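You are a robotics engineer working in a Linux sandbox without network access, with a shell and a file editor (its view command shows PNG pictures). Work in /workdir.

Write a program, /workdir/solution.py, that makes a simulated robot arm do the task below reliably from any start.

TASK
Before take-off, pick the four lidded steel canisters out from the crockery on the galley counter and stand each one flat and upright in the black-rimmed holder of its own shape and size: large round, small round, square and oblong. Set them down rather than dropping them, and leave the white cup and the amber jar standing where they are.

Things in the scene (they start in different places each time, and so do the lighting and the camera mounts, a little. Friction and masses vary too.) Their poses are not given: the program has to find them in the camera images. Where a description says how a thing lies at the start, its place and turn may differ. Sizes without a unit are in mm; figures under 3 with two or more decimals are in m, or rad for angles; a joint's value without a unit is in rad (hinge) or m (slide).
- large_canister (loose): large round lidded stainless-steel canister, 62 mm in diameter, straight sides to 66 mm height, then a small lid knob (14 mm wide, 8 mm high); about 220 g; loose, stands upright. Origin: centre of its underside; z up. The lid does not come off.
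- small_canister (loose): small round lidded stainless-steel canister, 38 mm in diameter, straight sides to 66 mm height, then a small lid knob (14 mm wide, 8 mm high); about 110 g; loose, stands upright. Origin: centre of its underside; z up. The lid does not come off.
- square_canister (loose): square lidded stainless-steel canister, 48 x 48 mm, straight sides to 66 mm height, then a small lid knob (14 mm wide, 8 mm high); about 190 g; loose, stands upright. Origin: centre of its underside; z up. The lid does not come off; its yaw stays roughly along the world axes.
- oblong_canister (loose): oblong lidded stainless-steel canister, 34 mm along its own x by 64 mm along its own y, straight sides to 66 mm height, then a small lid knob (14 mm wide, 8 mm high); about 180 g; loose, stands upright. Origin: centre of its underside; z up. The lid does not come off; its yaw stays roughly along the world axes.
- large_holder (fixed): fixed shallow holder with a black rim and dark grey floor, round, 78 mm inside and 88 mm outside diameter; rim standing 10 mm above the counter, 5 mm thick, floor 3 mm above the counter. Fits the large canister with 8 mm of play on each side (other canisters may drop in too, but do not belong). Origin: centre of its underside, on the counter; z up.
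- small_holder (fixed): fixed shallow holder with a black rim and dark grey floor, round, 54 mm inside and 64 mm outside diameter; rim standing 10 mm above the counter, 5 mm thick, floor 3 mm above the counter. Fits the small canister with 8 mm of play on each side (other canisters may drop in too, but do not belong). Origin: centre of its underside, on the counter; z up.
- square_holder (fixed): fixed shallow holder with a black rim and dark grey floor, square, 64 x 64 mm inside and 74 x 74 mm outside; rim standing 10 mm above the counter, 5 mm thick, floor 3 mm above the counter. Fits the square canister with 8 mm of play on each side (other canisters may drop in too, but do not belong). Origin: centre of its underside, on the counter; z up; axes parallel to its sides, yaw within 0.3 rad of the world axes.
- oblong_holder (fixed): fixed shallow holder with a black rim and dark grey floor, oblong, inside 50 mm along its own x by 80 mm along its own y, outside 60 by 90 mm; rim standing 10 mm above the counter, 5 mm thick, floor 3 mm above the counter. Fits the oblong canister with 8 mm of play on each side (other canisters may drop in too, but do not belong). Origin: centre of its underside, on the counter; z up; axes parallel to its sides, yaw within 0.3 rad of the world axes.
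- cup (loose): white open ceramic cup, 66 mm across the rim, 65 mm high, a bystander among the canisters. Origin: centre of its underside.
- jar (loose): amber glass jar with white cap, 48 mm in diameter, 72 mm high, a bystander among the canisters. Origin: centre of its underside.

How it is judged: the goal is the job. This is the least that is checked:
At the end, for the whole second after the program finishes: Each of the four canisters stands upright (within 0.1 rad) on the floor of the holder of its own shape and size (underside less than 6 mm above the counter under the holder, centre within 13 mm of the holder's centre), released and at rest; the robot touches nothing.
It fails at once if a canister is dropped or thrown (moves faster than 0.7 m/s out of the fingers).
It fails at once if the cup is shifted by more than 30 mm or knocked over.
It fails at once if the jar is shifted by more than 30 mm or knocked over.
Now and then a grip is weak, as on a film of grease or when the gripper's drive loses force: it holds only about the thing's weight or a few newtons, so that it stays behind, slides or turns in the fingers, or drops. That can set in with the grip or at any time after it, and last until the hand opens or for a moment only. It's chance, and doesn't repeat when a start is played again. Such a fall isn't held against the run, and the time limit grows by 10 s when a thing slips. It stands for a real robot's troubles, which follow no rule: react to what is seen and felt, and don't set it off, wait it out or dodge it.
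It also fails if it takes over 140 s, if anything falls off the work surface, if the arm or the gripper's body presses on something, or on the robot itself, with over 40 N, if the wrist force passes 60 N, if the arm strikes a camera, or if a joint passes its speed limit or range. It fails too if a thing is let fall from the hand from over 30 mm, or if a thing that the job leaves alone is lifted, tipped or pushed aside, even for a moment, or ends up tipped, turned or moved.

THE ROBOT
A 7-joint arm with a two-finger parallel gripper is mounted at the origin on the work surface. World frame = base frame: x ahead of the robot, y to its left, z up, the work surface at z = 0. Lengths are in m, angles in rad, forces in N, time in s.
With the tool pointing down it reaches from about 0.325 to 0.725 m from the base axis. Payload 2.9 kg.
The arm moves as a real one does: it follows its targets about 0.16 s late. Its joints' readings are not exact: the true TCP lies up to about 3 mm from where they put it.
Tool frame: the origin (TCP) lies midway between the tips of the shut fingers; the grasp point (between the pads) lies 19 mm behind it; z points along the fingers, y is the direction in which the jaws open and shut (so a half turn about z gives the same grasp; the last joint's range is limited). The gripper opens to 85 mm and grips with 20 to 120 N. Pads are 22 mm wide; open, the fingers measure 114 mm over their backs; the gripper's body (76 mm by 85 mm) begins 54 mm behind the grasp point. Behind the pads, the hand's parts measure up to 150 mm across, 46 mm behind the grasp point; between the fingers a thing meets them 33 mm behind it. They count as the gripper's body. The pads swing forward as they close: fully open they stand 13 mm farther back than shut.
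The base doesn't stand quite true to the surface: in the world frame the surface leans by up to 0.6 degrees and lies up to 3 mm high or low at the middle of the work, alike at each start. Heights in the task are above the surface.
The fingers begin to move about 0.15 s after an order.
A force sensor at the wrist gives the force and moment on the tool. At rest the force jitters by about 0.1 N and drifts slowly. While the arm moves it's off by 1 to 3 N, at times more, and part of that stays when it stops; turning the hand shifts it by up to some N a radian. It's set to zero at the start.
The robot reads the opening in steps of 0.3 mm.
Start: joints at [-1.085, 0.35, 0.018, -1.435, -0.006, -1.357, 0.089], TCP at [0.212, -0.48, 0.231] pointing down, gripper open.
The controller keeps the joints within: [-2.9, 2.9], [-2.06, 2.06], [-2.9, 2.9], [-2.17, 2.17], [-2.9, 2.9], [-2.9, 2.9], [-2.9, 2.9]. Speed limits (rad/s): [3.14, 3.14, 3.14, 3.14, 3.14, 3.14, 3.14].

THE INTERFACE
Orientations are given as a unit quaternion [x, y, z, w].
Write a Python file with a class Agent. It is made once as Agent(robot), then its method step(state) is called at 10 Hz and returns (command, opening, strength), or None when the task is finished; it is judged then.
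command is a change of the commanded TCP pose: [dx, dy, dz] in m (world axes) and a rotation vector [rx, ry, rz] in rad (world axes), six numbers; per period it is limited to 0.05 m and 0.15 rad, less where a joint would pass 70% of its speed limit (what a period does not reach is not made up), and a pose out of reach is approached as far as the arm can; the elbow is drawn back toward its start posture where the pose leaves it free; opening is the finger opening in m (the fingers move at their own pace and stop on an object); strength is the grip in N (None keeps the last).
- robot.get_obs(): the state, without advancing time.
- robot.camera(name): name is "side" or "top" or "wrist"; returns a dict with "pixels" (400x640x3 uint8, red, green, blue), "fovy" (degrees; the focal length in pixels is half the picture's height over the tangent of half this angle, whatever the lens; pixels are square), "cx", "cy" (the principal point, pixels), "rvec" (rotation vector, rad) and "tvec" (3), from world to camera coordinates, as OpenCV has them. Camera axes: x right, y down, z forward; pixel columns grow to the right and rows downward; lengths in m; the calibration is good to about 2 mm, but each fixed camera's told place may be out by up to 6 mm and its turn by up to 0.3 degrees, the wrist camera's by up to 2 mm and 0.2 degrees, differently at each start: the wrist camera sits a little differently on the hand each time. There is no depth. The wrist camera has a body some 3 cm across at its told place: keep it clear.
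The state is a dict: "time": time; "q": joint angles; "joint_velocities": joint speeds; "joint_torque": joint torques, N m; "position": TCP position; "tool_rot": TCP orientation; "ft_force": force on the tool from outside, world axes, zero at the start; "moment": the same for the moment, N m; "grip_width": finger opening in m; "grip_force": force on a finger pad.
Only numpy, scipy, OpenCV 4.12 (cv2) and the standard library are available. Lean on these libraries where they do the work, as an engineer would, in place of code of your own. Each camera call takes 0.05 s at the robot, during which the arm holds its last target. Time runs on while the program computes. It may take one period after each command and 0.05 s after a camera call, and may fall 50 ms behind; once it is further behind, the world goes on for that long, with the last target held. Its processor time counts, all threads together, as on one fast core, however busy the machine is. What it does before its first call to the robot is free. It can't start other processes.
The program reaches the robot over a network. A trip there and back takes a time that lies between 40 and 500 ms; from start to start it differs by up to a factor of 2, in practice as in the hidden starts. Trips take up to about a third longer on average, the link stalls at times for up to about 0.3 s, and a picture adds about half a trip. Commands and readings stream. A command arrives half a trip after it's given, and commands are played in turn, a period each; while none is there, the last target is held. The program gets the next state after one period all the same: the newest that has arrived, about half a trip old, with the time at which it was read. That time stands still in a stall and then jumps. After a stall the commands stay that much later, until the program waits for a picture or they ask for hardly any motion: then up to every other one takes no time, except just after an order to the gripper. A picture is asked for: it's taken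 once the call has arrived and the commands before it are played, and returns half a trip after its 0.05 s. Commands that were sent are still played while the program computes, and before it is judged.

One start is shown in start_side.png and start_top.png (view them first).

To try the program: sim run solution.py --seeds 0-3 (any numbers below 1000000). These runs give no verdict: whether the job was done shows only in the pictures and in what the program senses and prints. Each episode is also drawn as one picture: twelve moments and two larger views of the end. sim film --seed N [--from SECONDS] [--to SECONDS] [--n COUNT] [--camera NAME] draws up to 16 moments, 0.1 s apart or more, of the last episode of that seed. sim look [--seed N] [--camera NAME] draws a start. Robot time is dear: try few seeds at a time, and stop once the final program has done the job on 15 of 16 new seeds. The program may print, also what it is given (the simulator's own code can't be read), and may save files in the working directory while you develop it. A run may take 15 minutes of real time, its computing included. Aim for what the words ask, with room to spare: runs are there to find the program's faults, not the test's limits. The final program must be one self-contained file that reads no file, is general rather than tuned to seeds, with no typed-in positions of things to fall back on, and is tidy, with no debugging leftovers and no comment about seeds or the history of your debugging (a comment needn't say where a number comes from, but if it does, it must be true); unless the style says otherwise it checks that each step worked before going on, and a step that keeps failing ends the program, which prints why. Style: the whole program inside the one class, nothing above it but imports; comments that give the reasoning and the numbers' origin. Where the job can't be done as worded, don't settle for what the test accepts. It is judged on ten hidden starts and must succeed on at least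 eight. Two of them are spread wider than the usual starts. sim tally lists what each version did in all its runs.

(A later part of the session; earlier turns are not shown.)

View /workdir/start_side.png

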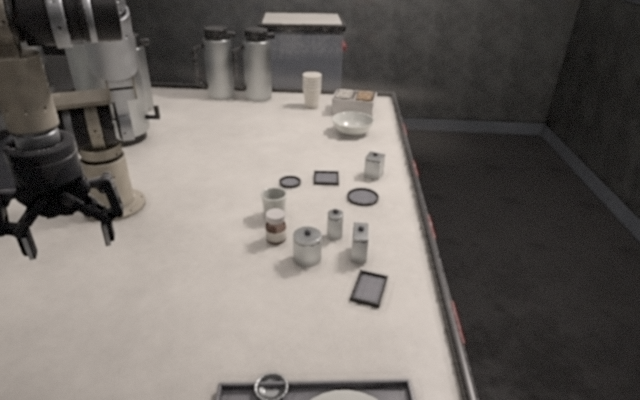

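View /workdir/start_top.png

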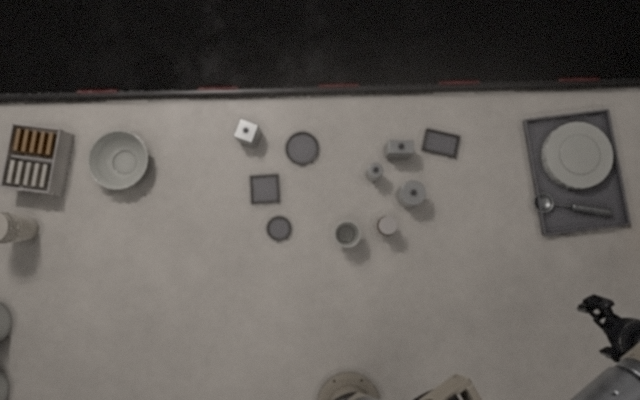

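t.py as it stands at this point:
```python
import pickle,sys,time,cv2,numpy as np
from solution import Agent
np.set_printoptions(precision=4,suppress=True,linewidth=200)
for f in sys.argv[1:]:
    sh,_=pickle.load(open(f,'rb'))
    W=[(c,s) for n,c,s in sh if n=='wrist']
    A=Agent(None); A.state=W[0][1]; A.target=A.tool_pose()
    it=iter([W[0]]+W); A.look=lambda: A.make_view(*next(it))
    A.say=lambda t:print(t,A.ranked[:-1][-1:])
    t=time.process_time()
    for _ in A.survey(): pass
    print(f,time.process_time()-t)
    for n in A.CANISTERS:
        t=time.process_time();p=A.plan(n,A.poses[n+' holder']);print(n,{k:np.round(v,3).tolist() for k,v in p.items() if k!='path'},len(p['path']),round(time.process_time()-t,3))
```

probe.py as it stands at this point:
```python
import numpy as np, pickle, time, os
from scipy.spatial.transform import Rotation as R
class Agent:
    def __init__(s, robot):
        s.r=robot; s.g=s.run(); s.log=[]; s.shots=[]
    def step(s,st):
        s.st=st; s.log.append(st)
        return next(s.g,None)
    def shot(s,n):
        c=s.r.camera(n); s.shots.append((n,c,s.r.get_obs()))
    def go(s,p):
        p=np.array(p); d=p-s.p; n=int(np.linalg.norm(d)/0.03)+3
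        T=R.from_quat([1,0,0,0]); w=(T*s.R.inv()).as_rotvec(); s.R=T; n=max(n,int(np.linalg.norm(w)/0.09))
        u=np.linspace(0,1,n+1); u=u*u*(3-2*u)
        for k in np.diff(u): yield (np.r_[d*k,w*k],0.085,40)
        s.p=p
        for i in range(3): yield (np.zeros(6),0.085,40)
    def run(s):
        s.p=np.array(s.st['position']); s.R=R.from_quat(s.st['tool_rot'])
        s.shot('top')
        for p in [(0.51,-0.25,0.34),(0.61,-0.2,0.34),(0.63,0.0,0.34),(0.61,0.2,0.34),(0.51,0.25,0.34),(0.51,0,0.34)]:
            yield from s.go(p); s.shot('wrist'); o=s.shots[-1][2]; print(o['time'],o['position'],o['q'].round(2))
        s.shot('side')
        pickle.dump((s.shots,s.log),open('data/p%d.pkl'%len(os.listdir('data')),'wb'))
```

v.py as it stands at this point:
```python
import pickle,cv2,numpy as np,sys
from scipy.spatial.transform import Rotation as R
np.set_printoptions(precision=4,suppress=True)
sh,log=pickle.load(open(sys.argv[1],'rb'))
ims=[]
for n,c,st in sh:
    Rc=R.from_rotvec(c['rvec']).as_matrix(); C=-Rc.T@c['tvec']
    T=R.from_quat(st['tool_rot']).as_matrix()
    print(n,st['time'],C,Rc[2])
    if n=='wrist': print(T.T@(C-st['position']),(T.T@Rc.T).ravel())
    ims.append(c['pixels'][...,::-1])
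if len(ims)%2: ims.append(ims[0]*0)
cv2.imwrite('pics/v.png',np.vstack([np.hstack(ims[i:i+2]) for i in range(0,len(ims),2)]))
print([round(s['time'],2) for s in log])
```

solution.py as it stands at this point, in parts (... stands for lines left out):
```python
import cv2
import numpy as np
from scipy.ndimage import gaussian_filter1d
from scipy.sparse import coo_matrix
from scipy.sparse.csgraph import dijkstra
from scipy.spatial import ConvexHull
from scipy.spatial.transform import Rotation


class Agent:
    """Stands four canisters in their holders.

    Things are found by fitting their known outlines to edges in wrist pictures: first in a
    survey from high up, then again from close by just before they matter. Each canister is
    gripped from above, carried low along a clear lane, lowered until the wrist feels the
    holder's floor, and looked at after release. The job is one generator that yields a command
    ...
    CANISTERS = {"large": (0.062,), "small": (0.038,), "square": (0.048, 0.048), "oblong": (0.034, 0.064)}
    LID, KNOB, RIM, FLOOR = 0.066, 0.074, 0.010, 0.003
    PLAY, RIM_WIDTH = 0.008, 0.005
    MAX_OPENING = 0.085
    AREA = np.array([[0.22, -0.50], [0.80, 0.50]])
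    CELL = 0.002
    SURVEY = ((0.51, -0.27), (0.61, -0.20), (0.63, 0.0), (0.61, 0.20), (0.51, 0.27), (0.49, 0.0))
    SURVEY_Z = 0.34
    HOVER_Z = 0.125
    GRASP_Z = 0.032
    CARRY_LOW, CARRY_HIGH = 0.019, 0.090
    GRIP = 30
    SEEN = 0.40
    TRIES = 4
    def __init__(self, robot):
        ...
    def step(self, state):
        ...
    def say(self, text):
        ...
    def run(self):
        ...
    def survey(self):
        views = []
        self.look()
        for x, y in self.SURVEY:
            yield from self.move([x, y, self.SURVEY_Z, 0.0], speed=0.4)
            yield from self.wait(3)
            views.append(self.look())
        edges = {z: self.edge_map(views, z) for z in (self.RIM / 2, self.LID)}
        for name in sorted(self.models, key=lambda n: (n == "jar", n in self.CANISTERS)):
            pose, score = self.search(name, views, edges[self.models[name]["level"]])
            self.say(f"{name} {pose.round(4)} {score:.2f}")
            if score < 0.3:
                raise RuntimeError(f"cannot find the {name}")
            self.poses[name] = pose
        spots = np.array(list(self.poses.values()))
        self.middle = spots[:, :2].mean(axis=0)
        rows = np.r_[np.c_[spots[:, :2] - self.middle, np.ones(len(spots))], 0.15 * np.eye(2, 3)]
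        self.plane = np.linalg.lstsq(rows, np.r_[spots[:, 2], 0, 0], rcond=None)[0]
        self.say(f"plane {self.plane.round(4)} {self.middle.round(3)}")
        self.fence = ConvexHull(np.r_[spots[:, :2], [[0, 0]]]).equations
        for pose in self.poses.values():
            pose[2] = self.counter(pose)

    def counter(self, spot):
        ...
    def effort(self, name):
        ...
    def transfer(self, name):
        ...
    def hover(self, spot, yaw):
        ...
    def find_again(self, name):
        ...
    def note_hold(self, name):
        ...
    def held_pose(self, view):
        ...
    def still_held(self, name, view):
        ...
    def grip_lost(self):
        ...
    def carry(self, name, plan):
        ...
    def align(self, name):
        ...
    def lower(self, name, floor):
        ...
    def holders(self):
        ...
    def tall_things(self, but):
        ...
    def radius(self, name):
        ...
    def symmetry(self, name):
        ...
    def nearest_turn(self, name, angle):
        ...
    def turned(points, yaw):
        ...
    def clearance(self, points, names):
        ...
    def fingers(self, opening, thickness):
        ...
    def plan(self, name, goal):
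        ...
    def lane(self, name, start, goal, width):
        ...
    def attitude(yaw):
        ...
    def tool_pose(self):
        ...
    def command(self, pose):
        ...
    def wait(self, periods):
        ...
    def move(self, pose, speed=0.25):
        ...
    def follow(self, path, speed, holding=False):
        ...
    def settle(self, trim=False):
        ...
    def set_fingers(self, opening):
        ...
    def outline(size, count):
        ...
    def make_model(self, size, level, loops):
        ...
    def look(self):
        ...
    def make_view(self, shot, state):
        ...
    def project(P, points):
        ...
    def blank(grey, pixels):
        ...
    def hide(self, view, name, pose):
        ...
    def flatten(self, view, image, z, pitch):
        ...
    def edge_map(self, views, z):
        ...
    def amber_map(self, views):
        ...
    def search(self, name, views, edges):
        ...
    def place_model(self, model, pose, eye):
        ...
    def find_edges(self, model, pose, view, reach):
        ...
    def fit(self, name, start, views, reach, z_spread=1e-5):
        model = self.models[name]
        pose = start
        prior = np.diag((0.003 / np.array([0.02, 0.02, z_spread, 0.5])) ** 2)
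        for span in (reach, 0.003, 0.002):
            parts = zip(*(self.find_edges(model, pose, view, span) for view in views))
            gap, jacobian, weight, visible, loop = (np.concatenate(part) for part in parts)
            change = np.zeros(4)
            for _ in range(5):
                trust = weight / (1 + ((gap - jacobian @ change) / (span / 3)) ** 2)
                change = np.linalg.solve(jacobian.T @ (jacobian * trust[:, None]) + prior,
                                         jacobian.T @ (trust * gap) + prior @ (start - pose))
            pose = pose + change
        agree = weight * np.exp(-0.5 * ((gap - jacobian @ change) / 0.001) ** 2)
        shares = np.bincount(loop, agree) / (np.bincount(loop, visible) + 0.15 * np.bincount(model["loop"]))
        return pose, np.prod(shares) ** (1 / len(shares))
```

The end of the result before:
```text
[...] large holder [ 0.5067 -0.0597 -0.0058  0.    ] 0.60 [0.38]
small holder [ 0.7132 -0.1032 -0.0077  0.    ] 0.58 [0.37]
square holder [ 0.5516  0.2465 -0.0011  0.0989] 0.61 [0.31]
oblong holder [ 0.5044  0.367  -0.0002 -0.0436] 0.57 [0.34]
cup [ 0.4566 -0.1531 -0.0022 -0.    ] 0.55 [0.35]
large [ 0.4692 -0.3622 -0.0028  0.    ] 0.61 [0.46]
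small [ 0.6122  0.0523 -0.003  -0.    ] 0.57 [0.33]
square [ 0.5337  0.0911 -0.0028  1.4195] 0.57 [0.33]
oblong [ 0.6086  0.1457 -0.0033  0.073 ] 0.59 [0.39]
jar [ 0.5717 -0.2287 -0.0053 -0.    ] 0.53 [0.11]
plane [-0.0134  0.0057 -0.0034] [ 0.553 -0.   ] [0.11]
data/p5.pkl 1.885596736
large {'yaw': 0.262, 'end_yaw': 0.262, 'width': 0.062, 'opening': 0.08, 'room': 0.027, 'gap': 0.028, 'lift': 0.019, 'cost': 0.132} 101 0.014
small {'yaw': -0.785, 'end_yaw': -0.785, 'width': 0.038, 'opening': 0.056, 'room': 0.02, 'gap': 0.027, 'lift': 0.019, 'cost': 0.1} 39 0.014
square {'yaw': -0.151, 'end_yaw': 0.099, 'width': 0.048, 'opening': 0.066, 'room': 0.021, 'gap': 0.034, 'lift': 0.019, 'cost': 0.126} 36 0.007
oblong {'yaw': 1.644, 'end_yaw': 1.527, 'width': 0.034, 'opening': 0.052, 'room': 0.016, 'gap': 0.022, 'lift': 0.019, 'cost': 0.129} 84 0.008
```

```bash
cd /workdir; sed -i 's/return pose, np.prod(shares) \*\* (1 \/ len(shares))/return pose, shares.min()/; s/if score < 0.3:/if score < (0.15 if name == "jar" else 0.3):/' solution.py; python3 t.py data/p[1-5].pkl | grep -v yaw | awk '{printf "%s %s %s | ", $1,$(NF-1),$NF} /pkl/{print ""}'
cat > mk.sh <<'E'
#!/bin/bash
# dev build: solution + recorder
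sed 's/^class Agent:/class Base:/' solution.py > dev.py
cat >> dev.py <<'X'

import pickle, os
class Agent(Base):
    def make_view(self, shot, state):
        self.__dict__.setdefault('shots', []).append(('wrist', shot, state))
        return super().make_view(shot, state)
    def step(self, state):
        r = super().step(state)
        if r is None:
            n = len(os.listdir('data')); print('saved', n)
            pickle.dump((self.shots, self.history), open('data/p%d.pkl' % n, 'wb'))
        return r
X
[ -n "$1" ] && cat $1 >> dev.py; true
E
chmod +x mk.sh; ./mk.sh; sim run dev.py --seeds 10
```

```text
large 0.63 [0.36] | small 0.66 [0.38] | square 0.61 [0.28] | oblong 0.64 [0.31] | cup 0.54 [0.14] | large 0.58 [0.33] | small 0.60 [0.32] | square 0.59 [0.21] | oblong 0.57 [0.27] | jar 0.58 [0.12] | plane -0.049] [0.12] | data/p1.pkl data/p1.pkl 1.814961728 | 
large 0.61 [0.31] | small 0.65 [0.41] | square 0.64 [0.35] | oblong 0.66 [0.3] | cup 0.45 [0.29] | large 0.53 [0.31] | small 0.61 [0.32] | square 0.63 [0.26] | oblong 0.55 [0.34] | jar 0.32 [0.24] | plane -0.012] [0.24] | data/p2.pkl data/p2.pkl 1.7434758180000003 | 
large 0.57 [0.29] | small 0.57 [0.39] | square 0.62 [0.42] | oblong 0.67 [0.3] | cup 0.51 [0.23] | large 0.57 [0.37] | small 0.60 [0.3] | square 0.58 [0.32] | oblong 0.56 [0.28] | jar 0.56 [0.16] | plane -0.023] [0.16] | data/p3.pkl data/p3.pkl 1.801099421 | 
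large 0.59 [0.37] | small 0.61 [0.39] | square 0.55 [0.31] | oblong 0.54 [0.23] | cup 0.45 [0.17] | large 0.55 [0.35] | small 0.55 [0.42] | square 0.55 [0.33] | oblong 0.57 [0.29] | jar 0.39 [0.17] | plane 0.003] [0.17] | data/p4.pkl data/p4.pkl 1.8126689049999998 | 
large 0.58 [0.36] | small 0.56 [0.35] | square 0.54 [0.3] | oblong 0.51 [0.33] | cup 0.52 [0.31] | large 0.56 [0.36] | small 0.56 [0.29] | square 0.56 [0.24] | oblong 0.55 [0.39] | jar 0.53 [0.11] | plane ] [0.11] | data/p5.pkl data/p5.pkl 1.928859581000001 | 
seed 10: ran (74.68 s, 1.85 s of it while the program computed)
  peaks (forces smoothed over 0.04 s; joint_speed as a share of its limit): {'wrist_N': 22.41, 'joint_speed': 0.36}
  printed:
       9.6 s  large holder [ 0.6273 -0.1382 -0.0044  0.    ] 0.67
       9.6 s  small holder [ 0.498  -0.2386 -0.0053  0.    ] 0.67
       9.6 s  square holder [ 0.4096  0.1929  0.0012 -0.2235] 0.63
       9.6 s  oblong holder [ 0.4263 -0.3375 -0.0045  0.0921] 0.68
       9.6 s  cup [ 0.6317  0.1096 -0.0039  0.    ] 0.51
       9.6 s  large [ 0.626   0.2463 -0.0022  0.    ] 0.58
       9.6 s  small [ 0.5473 -0.0876 -0.0043 -0.    ] 0.61
       9.6 s  square [ 0.554  -0.0076 -0.0036  0.0673] 0.61
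       9.6 s  oblong [ 0.6171 -0.3651 -0.0057  2.9617] 0.58
       9.6 s  jar [ 0.4924  0.138  -0.004  -0.    ] 0.54
       9.6 s  plane [-0.0073  0.0062 -0.0037] [ 0.543 -0.049]
       9.6 s  small: {'yaw': 0.785, 'end_yaw': 0.785, 'width': 0.038, 'opening': 0.056, 'room': 0.016, 'gap': 0.019, 'lift': 0.019, 'cost': 0.1}
      13.7 s  trim [-0.8  1.2 -2.6] [ 0.001 -0.001 -0.004]
      14.1 s  close look [-0.2 -2.9 -0.   0. ] 0.64
      16.9 s  gripped 0.0371 30.5 [ 0.2 -0.3  2.8]
      16.9 s  hold [-0.9 -0.2  0.   0. ] 0.50
      17.7 s  held [ 0.4  0.   0.  -0. ] 0.50 w 0.0371 g 30.1 F [-0.5 -0.4 -0.8]
      18.9 s  held [ 0.2  0.1  0.  -0. ] 0.48 w 0.0371 g 30.2 F [ 0.4  1.1 -1.4]
      20.6 s  held [ 0.3 -0.   0.  -0. ] 0.43 w 0.0371 g 30.2 F [-0.1 -0.5 -0.9]
      20.6 s  holder [-1.2 -4.9 -0.  -0. ] 0.51
      20.6 s  align [-0.  -5.4] 0.000
      22.8 s  touch [[6.6, -0.0], [6.4, 0.2], [6.3, 0.1], [5.8, 0.4], [4.9, 0.1], [3.9, 0.2], [2.8, 0.4], [1.9, 0.1], [1.7, 8.6]]
      24.8 s  after release [ 0.9 -0.  -0.   0. ] 0.66 touched True
      24.8 s  off holder [ 0.7 -1.2  3.   0.5] 0.50
      24.8 s  the small canister stands in its holder
      24.8 s  oblong: {'yaw': -1.751, 'end_yaw': -1.479, 'width': 0.034, 'opening': 0.052, 'room': 0.058, 'gap': 0.036, 'lift': 0.019, 'cost': 0.171}
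      29.4 s  close look [  3.3  -0.7  -0.  -14.3] 0.59
      32.2 s  gripped 0.0336 31.4 [ 0.7 -0.1  5.3]
      32.2 s  hold [ 1.  -0.4 -0.  22.5] 0.51
      33.0 s  held [  0.3  -0.7  -0.  -59.6] 0.42 w 0.0336 g 30.6 F [-0.4  0.  -2.5]
      34.6 s  held [ -0.   -0.8  -0.  197.4] 0.33 w 0.0336 g 30.6 F [-1.  -0.3 -1.8]
      36.6 s  held [ -0.    0.   -0.  -17.7] 0.49 w 0.0336 g 30.6 F [-0.4 -0.4 -2. ]
      36.6 s  holder [  3.2  -3.5   0.  -15.8] 0.65
      36.6 s  align [ 2.8 -2.7] -0.036
      39.1 s  touch [[7.2, -0.0], [7.0, 0.5], [6.5, 0.2], [5.8, 0.1], [4.8, 0.2], [3.8, 0.0], [2.8, 0.2], [1.9, -0.3], [0.7, 0.1], [-0.2, 0.1], [-1.0, 0.1], [-1.1, 10.1]]
      41.1 s  after release [  1.8   0.1  -0.  -30.8] 0.65 touched True
      41.1 s  off holder [ 2.1000e+00 -4.0000e-01  3.0000e+00 -3.1755e+03] 0.59
      41.1 s  the oblong canister stands in its holder
      41.1 s  square: {'yaw': 0.067, 'end_yaw': -0.223, 'width': 0.048, 'opening': 0.066, 'room': 0.054, 'gap': 0.035, 'lift': 0.019, 'cost': 0.173}
      44.4 s  close look [-0.5 -3.1 -0.  -7. ] 0.59
      47.2 s  gripped 0.0475 32.3 [-0.1 -0.5 -0.9]
      47.2 s  hold [   1.4   -0.2   -0.  -156.3] 0.44
      48.0 s  held [ 0.1  0.1  0.  -5.8] 0.46 w 0.0475 g 32.2 F [-0.5 -0.8 -1.2]
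      49.9 s  held [ 0.   0.1 -0.  75.5] 0.53 w 0.0475 g 32.2 F [-0.4  0.3 -1. ]
      52.2 s  held [-0.2  0.2 -0.  64.7] 0.51 w 0.0475 g 32.2 F [ 0.3 -0.4 -1.4]
      52.2 s  holder [-3.3 -3.  -0.   1.9] 0.57
      52.2 s  align [-5.8 -2.2] 0.156
      55.3 s  touch [[6.3, 0.0], [6.1, 0.0], [5.8, 0.2], [5.3, 0.1], [4.5, 0.3], [3.7, 0.3], [2.8, 0.2], [2.2, 0.2], [1.1, 0.4], [0.4, 0.5], [-1.0, 0.2], [-1.6, 5.4]]
      57.3 s  after release [  0.3   0.8  -0.  142.7] 0.57 touched True
      57.3 s  off holder [  2.7   0.6   3.  140.9] 0.42
      57.3 s  the square canister stands in its holder
      57.3 s  large: {'yaw': 0.0, 'end_yaw': 0.0, 'width': 0.062, 'opening': 0.08, 'room': 0.034, 'gap': 0.011, 'lift': 0.019, 'cost': 0.126}
      59.6 s  trim [ 0.6 -1.8 -0.4] [-0.     0.002 -0.002]
      60.2 s  close look [ 0.7 -1.2 -0.   0. ] 0.63
      62.4 s  trim [-1.   3.  -0.5] [ 0.001 -0.     0.006]
      63.7 s  gripped 0.0612 34.6 [ 0.7 -0.2  4.4]
      63.7 s  hold [ 3.3  2.4 -0.   0. ] 0.58
      64.6 s  held [ 0.3  0.1 -0.  -0. ] 0.65 w 0.0612 g 34.1 F [-0.2 -0.2 -1.5]
      67.1 s  held [-0.2 -0.1  0.   0. ] 0.65 w 0.0612 g 34.1 F [ 0.5 -1.2 -2.8]
      69.2 s  held [-0.3  0.1  0.  -0. ] 0.65 w 0.0612 g 34.1 F [-0.1 -0.3 -2.4]
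      69.2 s  holder [-2.8 -2.6 -0.  -0. ] 0.43
      69.2 s  align [-5.8 -4.9] 0.000
      71.0 s  touch [[7.5, 0.0], [7.4, 0.0], [7.4, 0.0], [7.2, -0.0], [6.1, 0.2], [4.1, 0.0], [3.5, 5.4]]
      73.0 s  after release [-3.   0.5 -0.   0. ] 0.61 touched True
      73.0 s  off holder [-3.5 -0.9  3.  -2.7] 0.60
      73.0 s  the large canister stands in its holder
    saved 6
seed 10 drawn, picture: /workdir/pics/film_7_10.png
1 run
```

View /workdir/pics/film_7_10.png

```bash
cd /workdir; cat > m.py <<'E'
import pickle,sys,cv2,numpy as np
from solution import Agent
sh,_=pickle.load(open(sys.argv[1],'rb'))
A=Agent(None);A.make_view(*sh[0][1:]);ims=[]
for i in eval(sys.argv[2]):
    v=A.make_view(*sh[i][1:]);im=sh[i][1]['pixels'][...,::-1].copy();im[np.isnan(v['grey']),2]=110
    cv2.putText(im,'%d t=%.1f'%(i,sh[i][2]['time']),(5,20),0,.6,(0,255,255));ims.append(im)
while len(ims)%3: ims.append(ims[0]*0)
cv2.imwrite('pics/v.png',np.vstack([np.hstack(ims[i:i+3]) for i in range(0,len(ims),3)]))
print(len(sh))
E
python3 m.py data/p6.pkl "[7,8,11,15,17,18,22,25,26,29,32,33]"
```

View /workdir/pics/v.png

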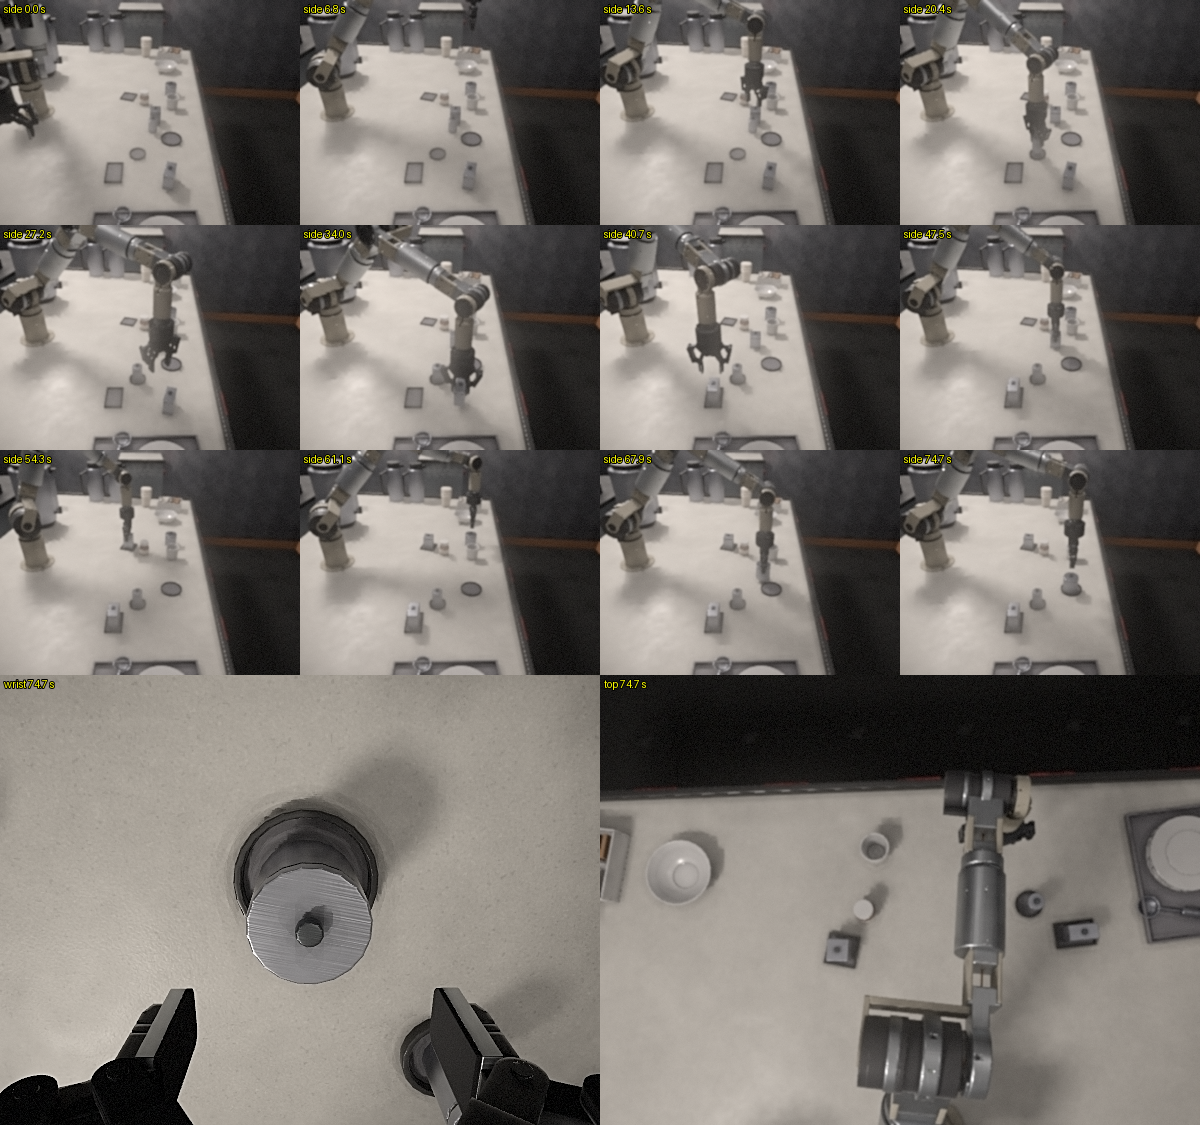

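```text
35
```

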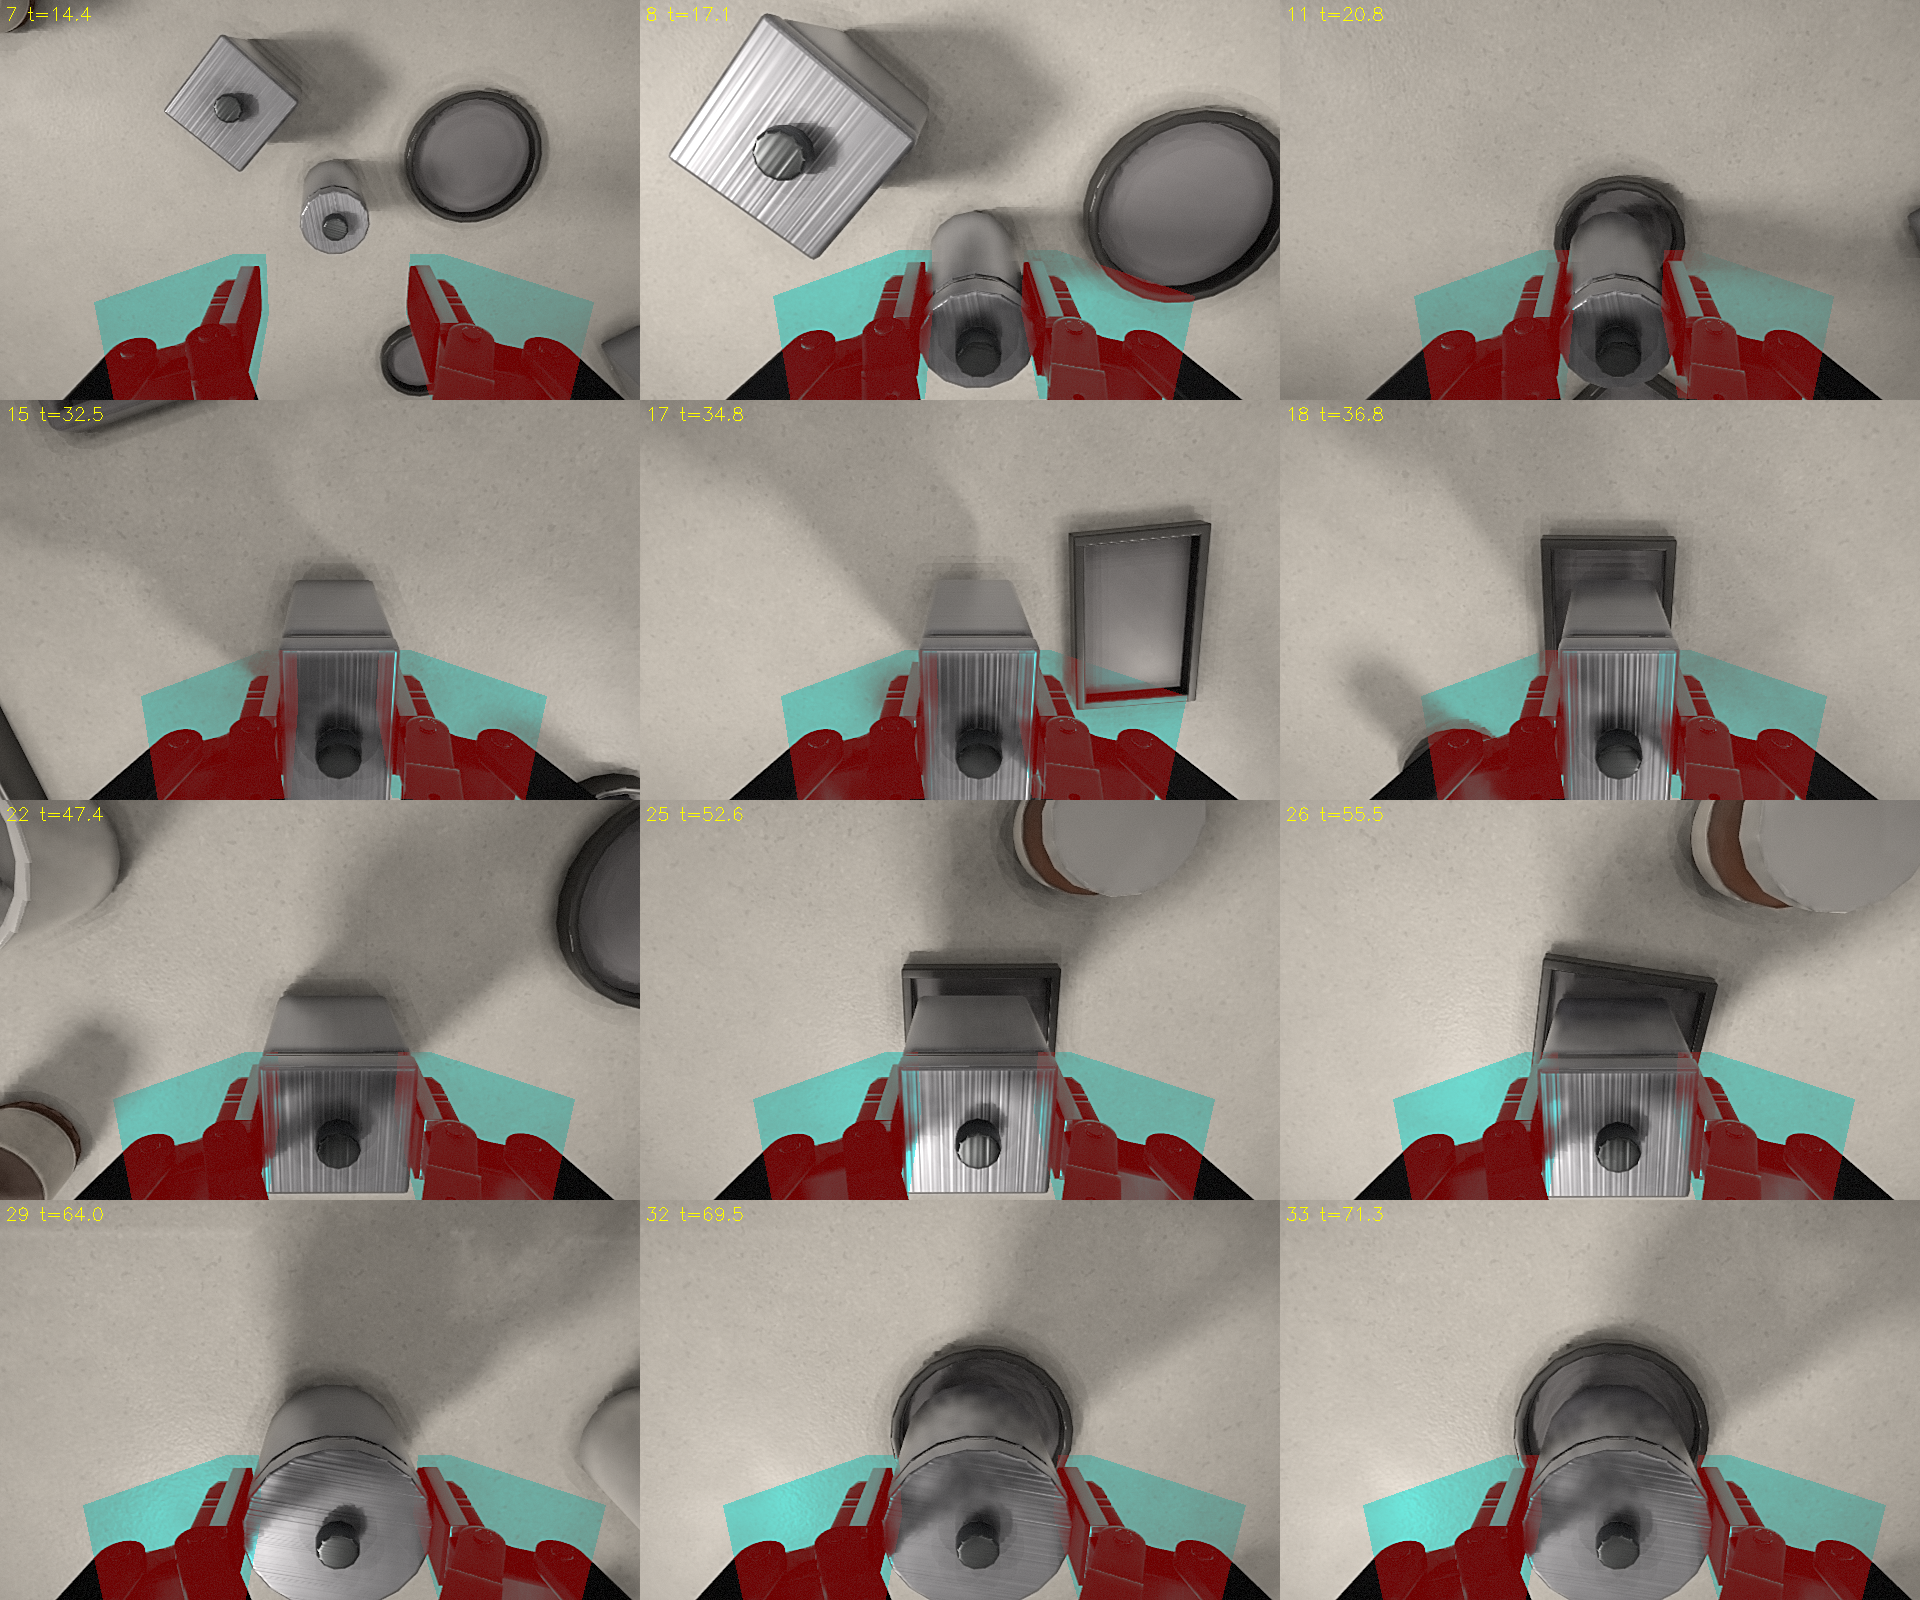

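```bash
cd /workdir; python3 - <<'E'
import pickle,numpy as np
from solution import Agent
np.set_printoptions(precision=4,suppress=True,linewidth=200)
sh,log=pickle.load(open('data/p6.pkl','rb'))
for s in log:
    if 58.5<s['time']<65 or 68.3<s['time']<73 or 38.5<s['time']<40.5: print('%.2f'%s['time'],s['position'],s['ft_force'].round(1),'%.4f %.1f'%(s['grip_width'],s['grip_force']))
A=Agent(None);A.make_view(*sh[0][1:]);A.blank=lambda *a:0
for n,i,p in(('small',7,[.5471,-.0905,-.004,0]),('oblong',14,[.6204,-.3658,-.006,2.95]),('square',21,[.5535,-.0107,-.0035,.06]),('large',28,[.6267,.2451,-.0025,0])):
    for j in (i,i+1):
        v=A.make_view(*sh[j][1:]); print(n,j,*A.fit(n,np.array(p),[v],.005),*A.fit(n,np.array(p),[v],.005,.01))
E
```

```text
38.54 [ 0.4292 -0.3408  0.0341] [-0.3 -0.4 -2.2] 0.0336 30.6
38.63 [ 0.4292 -0.3407  0.0332] [-0.3 -0.4 -2. ] 0.0336 30.6
38.73 [ 0.4291 -0.3407  0.0322] [-0.1 -0.5 -2.5] 0.0336 30.6
38.84 [ 0.4292 -0.3407  0.0311] [-0.4 -0.3 -2.1] 0.0336 30.6
38.93 [ 0.4291 -0.3407  0.0302] [-0.1 -0.1 -2.1] 0.0336 30.6
39.02 [ 0.4291 -0.3407  0.0293] [-0.1 -0.2 -2.1] 0.0336 30.6
39.13 [ 0.4292 -0.3408  0.0293] [-1.5  1.7  7.9] 0.0336 31.7
39.46 [ 0.4293 -0.3408  0.0292] [-4.5  4.2 21.1] 0.0336 33.3
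39.55 [ 0.4293 -0.3408  0.0292] [-4.7  4.3 21.5] 0.0336 33.3
39.65 [ 0.4312 -0.3418  0.027 ] [ 3.6 -2.5 -3.2] 0.0395 0.0
39.73 [ 0.4295 -0.3409  0.026 ] [-0.5 -0.3 -0.4] 0.0511 0.0
39.84 [ 0.4289 -0.3416  0.0256] [-0.5 -0.7 -0.3] 0.0520 0.0
39.94 [ 0.4292 -0.3411  0.0256] [-0.1 -0.1 -0.1] 0.0520 0.0
40.05 [ 0.4277 -0.3403  0.0256] [-0.  -0.6 -0.2] 0.0520 0.0
40.13 [ 0.4254 -0.3386  0.0288] [ 0.1 -0.6 -0.5] 0.0520 0.0
40.23 [ 0.4257 -0.339   0.0393] [-0.9 -0.5  0. ] 0.0520 0.0
40.35 [ 0.4271 -0.34    0.0605] [ 0.   0.2 -0.2] 0.0520 0.0
40.46 [ 0.4274 -0.3404  0.0806] [-0.6 -0.4  1.1] 0.0520 0.0
58.54 [0.5672 0.2315 0.1281] [ 0.2 -0.1 -0.7] 0.0799 0.0
58.64 [0.5914 0.2368 0.1278] [ 0.3 -0.3 -0.2] 0.0799 0.0
58.74 [0.6093 0.2392 0.1275] [0.5 0.1 0.2] 0.0799 0.0
58.85 [0.6222 0.2386 0.1272] [ 0.3 -0.7 -0.7] 0.0799 0.0
58.94 [0.6263 0.24   0.1271] [-0.2 -0.5  0.8] 0.0799 0.0
59.04 [0.6268 0.2428 0.1265] [-0.1 -0.2  0.2] 0.0799 0.0
59.14 [0.6266 0.2445 0.1261] [ 0.1 -0.5 -0.1] 0.0799 0.0
59.24 [0.6262 0.2458 0.1257] [-0.1 -0.6 -0.2] 0.0799 0.0
59.34 [0.6258 0.2468 0.1255] [-0.3 -0.3 -0.1] 0.0799 0.0
59.44 [0.6255 0.2476 0.1254] [-0.3 -0.3  0. ] 0.0799 0.0
59.52 [0.6254 0.2481 0.1254] [ 0.  -0.3  0.1] 0.0799 0.0
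59.64 [0.6253 0.2487 0.1254] [-0.  -0.2 -0. ] 0.0799 0.0
59.73 [0.6253 0.2488 0.1253] [ 0.  -0.1  0.2] 0.0799 0.0
59.84 [0.626  0.2471 0.1253] [ 0.  -0.6 -0.1] 0.0799 0.0
59.95 [0.6264 0.2455 0.1253] [ 0.1 -0.5  0. ] 0.0799 0.0
60.02 [0.6267 0.2445 0.1252] [-0.3 -0.5  0.2] 0.0799 0.0
60.14 [0.6271 0.2435 0.1252] [-0.3 -0.6  0.4] 0.0799 0.0
60.24 [0.6272 0.2435 0.1252] [-0.1 -0.4  0.1] 0.0799 0.0
60.54 [0.6271 0.2441 0.1252] [-0.1 -0.3  0.1] 0.0799 0.0
60.66 [0.6271 0.2442 0.1251] [-0.3 -0.5  0.3] 0.0799 0.0
60.76 [0.6272 0.2442 0.1235] [-0.4 -0.5  0.4] 0.0799 0.0
60.84 [0.6272 0.2443 0.1189] [-0.2 -0.1  0.1] 0.0799 0.0
60.96 [0.627  0.2443 0.1105] [-0.2 -0.3  0.5] 0.0799 0.0
61.07 [0.6268 0.2443 0.1027] [-0.2 -0.7  0.1] 0.0799 0.0
61.16 [0.6268 0.2442 0.0978] [-0.2 -0.   0.2] 0.0799 0.0
61.25 [0.627  0.2441 0.0943] [-0.  -0.5  0.4] 0.0799 0.0
61.36 [0.6272 0.2438 0.0893] [ 0.2 -0.5  0.5] 0.0799 0.0
61.47 [0.6274 0.2433 0.0817] [ 0.1 -1.1  0.5] 0.0799 0.0
61.57 [0.6275 0.2429 0.0723] [-0.6 -0.3 -0.1] 0.0799 0.0
61.67 [0.6275 0.2427 0.0619] [-0.4 -0.9 -0.4] 0.0799 0.0
61.76 [0.6274 0.2424 0.0525] [-0.1 -0.3 -0.4] 0.0799 0.0
61.86 [0.6275 0.2422 0.044 ] [ 0.2 -0.6  0. ] 0.0799 0.0
61.96 [0.6275 0.2421 0.0371] [ 0.1 -0.7 -0.2] 0.0799 0.0
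62.06 [0.6276 0.2421 0.0325] [-0.2 -0.4 -0. ] 0.0799 0.0
62.15 [0.6276 0.2421 0.0306] [-0.1 -0.3 -0.1] 0.0799 0.0
62.24 [0.6277 0.2421 0.0299] [-0.1 -0.4  0.3] 0.0799 0.0
62.35 [0.6277 0.242  0.0296] [-0.1 -0.3  0.1] 0.0799 0.0
62.46 [0.6277 0.242  0.0295] [-0.2 -0.3  0.1] 0.0799 0.0
62.56 [0.6277 0.2419 0.0294] [-0.1 -0.3  0.1] 0.0799 0.0
62.66 [0.6276 0.2423 0.0292] [-0.1 -0.3  0.1] 0.0799 0.0
62.76 [0.6272 0.2433 0.0291] [ 0.2 -0.5  0.3] 0.0799 0.0
62.86 [0.6268 0.2446 0.0289] [ 0.5 -0.4 -0.1] 0.0799 0.0
62.96 [0.6264 0.2457 0.0289] [ 0.4 -0.4 -0.1] 0.0799 0.0
63.06 [0.626  0.2465 0.0288] [-0.1 -0.4 -0.2] 0.0799 0.0
63.16 [0.6261 0.2466 0.0288] [ 0.  -0.4  0. ] 0.0799 0.0
63.26 [0.6261 0.2467 0.0288] [ 0.1 -0.3 -0. ] 0.0799 0.0
63.36 [0.626  0.2469 0.0288] [ 0.1 -0.4  0.2] 0.0799 0.0
63.47 [0.626  0.247  0.0288] [ 0.2 -0.3  0. ] 0.0766 0.0
63.57 [0.6253 0.2459 0.029 ] [ 0.6 -2.   0.7] 0.0627 0.4
63.66 [0.6265 0.2463 0.0293] [-0.1 -0.1  3.9] 0.0612 34.5
63.74 [0.6265 0.2463 0.0292] [ 0.7 -0.2  4.4] 0.0612 34.6
64.08 [0.6265 0.2463 0.0292] [ 0.4 -0.1  5.7] 0.0612 34.8
64.15 [0.6265 0.2462 0.0292] [ 0.6 -0.2  5.8] 0.0612 34.8
64.28 [0.6265 0.2463 0.0292] [ 0.7 -0.2  5.8] 0.0612 34.8
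64.37 [0.6252 0.2459 0.0292] [1.4 0.5 3.2] 0.0612 34.6
64.47 [0.6211 0.2443 0.0311] [-0.2 -0.1 -3.6] 0.0612 34.0
64.58 [0.6231 0.2448 0.0383] [-0.2 -0.2 -1.5] 0.0612 34.1
64.89 [0.6258 0.2455 0.0466] [ 0.2 -0.3 -2.3] 0.0612 34.1
64.98 [0.6259 0.2455 0.0473] [-0.2 -0.3 -2.9] 0.0612 34.1
68.33 [ 0.6036 -0.111   0.0458] [-0.4 -1.3 -1.6] 0.0612 34.0
68.41 [ 0.6074 -0.1143  0.0457] [ 0.4 -0.5 -2. ] 0.0612 34.1
68.53 [ 0.6126 -0.1202  0.0456] [ 0.3 -0.9 -2. ] 0.0612 34.1
68.62 [ 0.6167 -0.1253  0.0455] [-0.1 -0.4 -2.8] 0.0612 34.1
68.71 [ 0.6203 -0.1302  0.0455] [-0.3 -0.6 -2.4] 0.0612 34.1
68.81 [ 0.6234 -0.1336  0.0454] [ 0.  -0.4 -2.2] 0.0612 34.1
68.92 [ 0.6255 -0.1359  0.0454] [ 0.2 -0.3 -2.3] 0.0612 34.1
69.00 [ 0.6264 -0.1367  0.0454] [ 0.  -0.3 -2.4] 0.0612 34.1
69.12 [ 0.6268 -0.1371  0.0454] [-0.1 -0.1 -2.4] 0.0612 34.1
69.21 [ 0.6269 -0.1372  0.0455] [-0.1 -0.3 -2.4] 0.0612 34.1
69.54 [ 0.6271 -0.1375  0.0454] [-0.  -0.3 -2.3] 0.0612 34.1
69.64 [ 0.627  -0.1376  0.0454] [ 0.1 -0.2 -2.4] 0.0612 34.1
69.75 [ 0.6268 -0.1385  0.0454] [ 0.3 -0.1 -2.5] 0.0612 34.1
69.85 [ 0.6257 -0.1398  0.0443] [ 0.4 -0.4 -2.5] 0.0612 34.0
69.94 [ 0.6229 -0.1409  0.0421] [-0.2 -0.6 -2.8] 0.0612 34.1
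70.05 [ 0.6214 -0.1417  0.0411] [-0.1 -0.5 -2.2] 0.0612 34.0
70.14 [ 0.6213 -0.1419  0.0397] [ 0.2 -0.5 -2.6] 0.0612 34.1
70.24 [ 0.6215 -0.142   0.0386] [ 0.  -0.9 -2.4] 0.0612 34.1
70.34 [ 0.6217 -0.1421  0.0379] [ 0.  -0.5 -2. ] 0.0612 34.1
70.45 [ 0.6217 -0.1423  0.0376] [ 0.1 -0.6 -2.2] 0.0612 34.0
70.55 [ 0.6217 -0.1425  0.0375] [ 0.1 -0.5 -2.2] 0.0612 34.1
70.63 [ 0.6216 -0.1429  0.0375] [ 0.1 -0.5 -2.2] 0.0612 34.1
70.74 [ 0.6216 -0.1432  0.0373] [ 0.1 -0.4 -2.2] 0.0612 34.1
70.83 [ 0.6216 -0.1433  0.0363] [-0.4 -0.8 -2. ] 0.0612 34.1
70.95 [ 0.6213 -0.1427  0.0342] [-0.1 -0.6 -2.1] 0.0612 34.1
71.03 [ 0.6215 -0.1427  0.0337] [-1.   0.3  3.2] 0.0612 34.5
71.36 [ 0.6223 -0.1429  0.0335] [-3.6  0.9 14.4] 0.0612 35.6
71.47 [ 0.6225 -0.143   0.0335] [-3.5  1.  14.5] 0.0612 35.7
71.57 [ 0.623  -0.1429  0.0319] [ 0.2  0.1 -0. ] 0.0659 0.0
71.67 [ 0.6217 -0.1426  0.0301] [-0.2 -0.5  0.6] 0.0790 0.0
71.77 [ 0.6214 -0.1427  0.0296] [-0.2 -0.5  0.5] 0.0799 0.0
71.87 [ 0.6215 -0.1426  0.0296] [-0.1 -0.2  0.5] 0.0799 0.0
71.97 [ 0.6203 -0.1422  0.0296] [ 0.2 -0.3  0.2] 0.0799 0.0
72.07 [ 0.6165 -0.1415  0.0324] [-0.3 -0.8 -1.4] 0.0799 0.0
72.17 [ 0.618  -0.1418  0.0458] [ 0.5 -0.7 -1.5] 0.0799 0.0
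72.26 [ 0.6195 -0.1421  0.0623] [ 0.  -0.9 -0.1] 0.0799 0.0
72.37 [ 0.6201 -0.1422  0.0818] [-0.4 -0.2  0.7] 0.0799 0.0
72.47 [ 0.6203 -0.1422  0.0976] [-0.1 -0.3  1.7] 0.0799 0.0
72.57 [ 0.6206 -0.1421  0.11  ] [-0.2 -0.   0.2] 0.0799 0.0
72.67 [ 0.6208 -0.1424  0.1181] [-0.4 -0.7  0.3] 0.0799 0.0
72.78 [ 0.6209 -0.1424  0.1219] [-0.2 -0.1  0.4] 0.0799 0.0
72.87 [ 0.6208 -0.1423  0.123 ] [-0.1 -0.5  0.4] 0.0799 0.0
72.97 [ 0.6209 -0.1424  0.1236] [ 0.1 -0.5  0.3] 0.0799 0.0
small 7 [ 0.547  -0.0905 -0.004  -0.    ] 0.6466411970599308 [ 0.5443 -0.0936 -0.0114  0.    ] 0.7924238119886761
small 8 [ 0.5463 -0.0906 -0.004  -0.    ] 0.594439231795384 [ 0.5494 -0.0876  0.0006 -0.    ] 0.6769382082158204
oblong 14 [ 0.6204 -0.366  -0.006   2.9438] 0.588807789300337 [ 0.6207 -0.3647 -0.0093  2.9401] 0.6015696875081118
oblong 15 [ 0.6222 -0.3665 -0.006   2.9442] 0.586458480618569 [ 0.6221 -0.3653 -0.0082  2.9515] 0.6787408487401703
square 21 [ 0.5537 -0.0107 -0.0035  0.065 ] 0.6132870589476583 [ 0.551  -0.0111 -0.0096  0.067 ] 0.6815493833533062
square 22 [ 0.555  -0.0108 -0.0035  0.0294] 0.6187675036512892 [ 0.5606 -0.011   0.0016  0.0543] 0.5312144086754265
large 28 [ 0.6266  0.2451 -0.0025  0.    ] 0.6310812855304546 [ 0.622   0.2446 -0.0106 -0.    ] 0.6816848260115589
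large 29 [ 0.6298  0.2468 -0.0025  0.    ] 0.6290572876760818 [ 0.6298  0.2468 -0.0026  0.    ] 0.597367301006629
```

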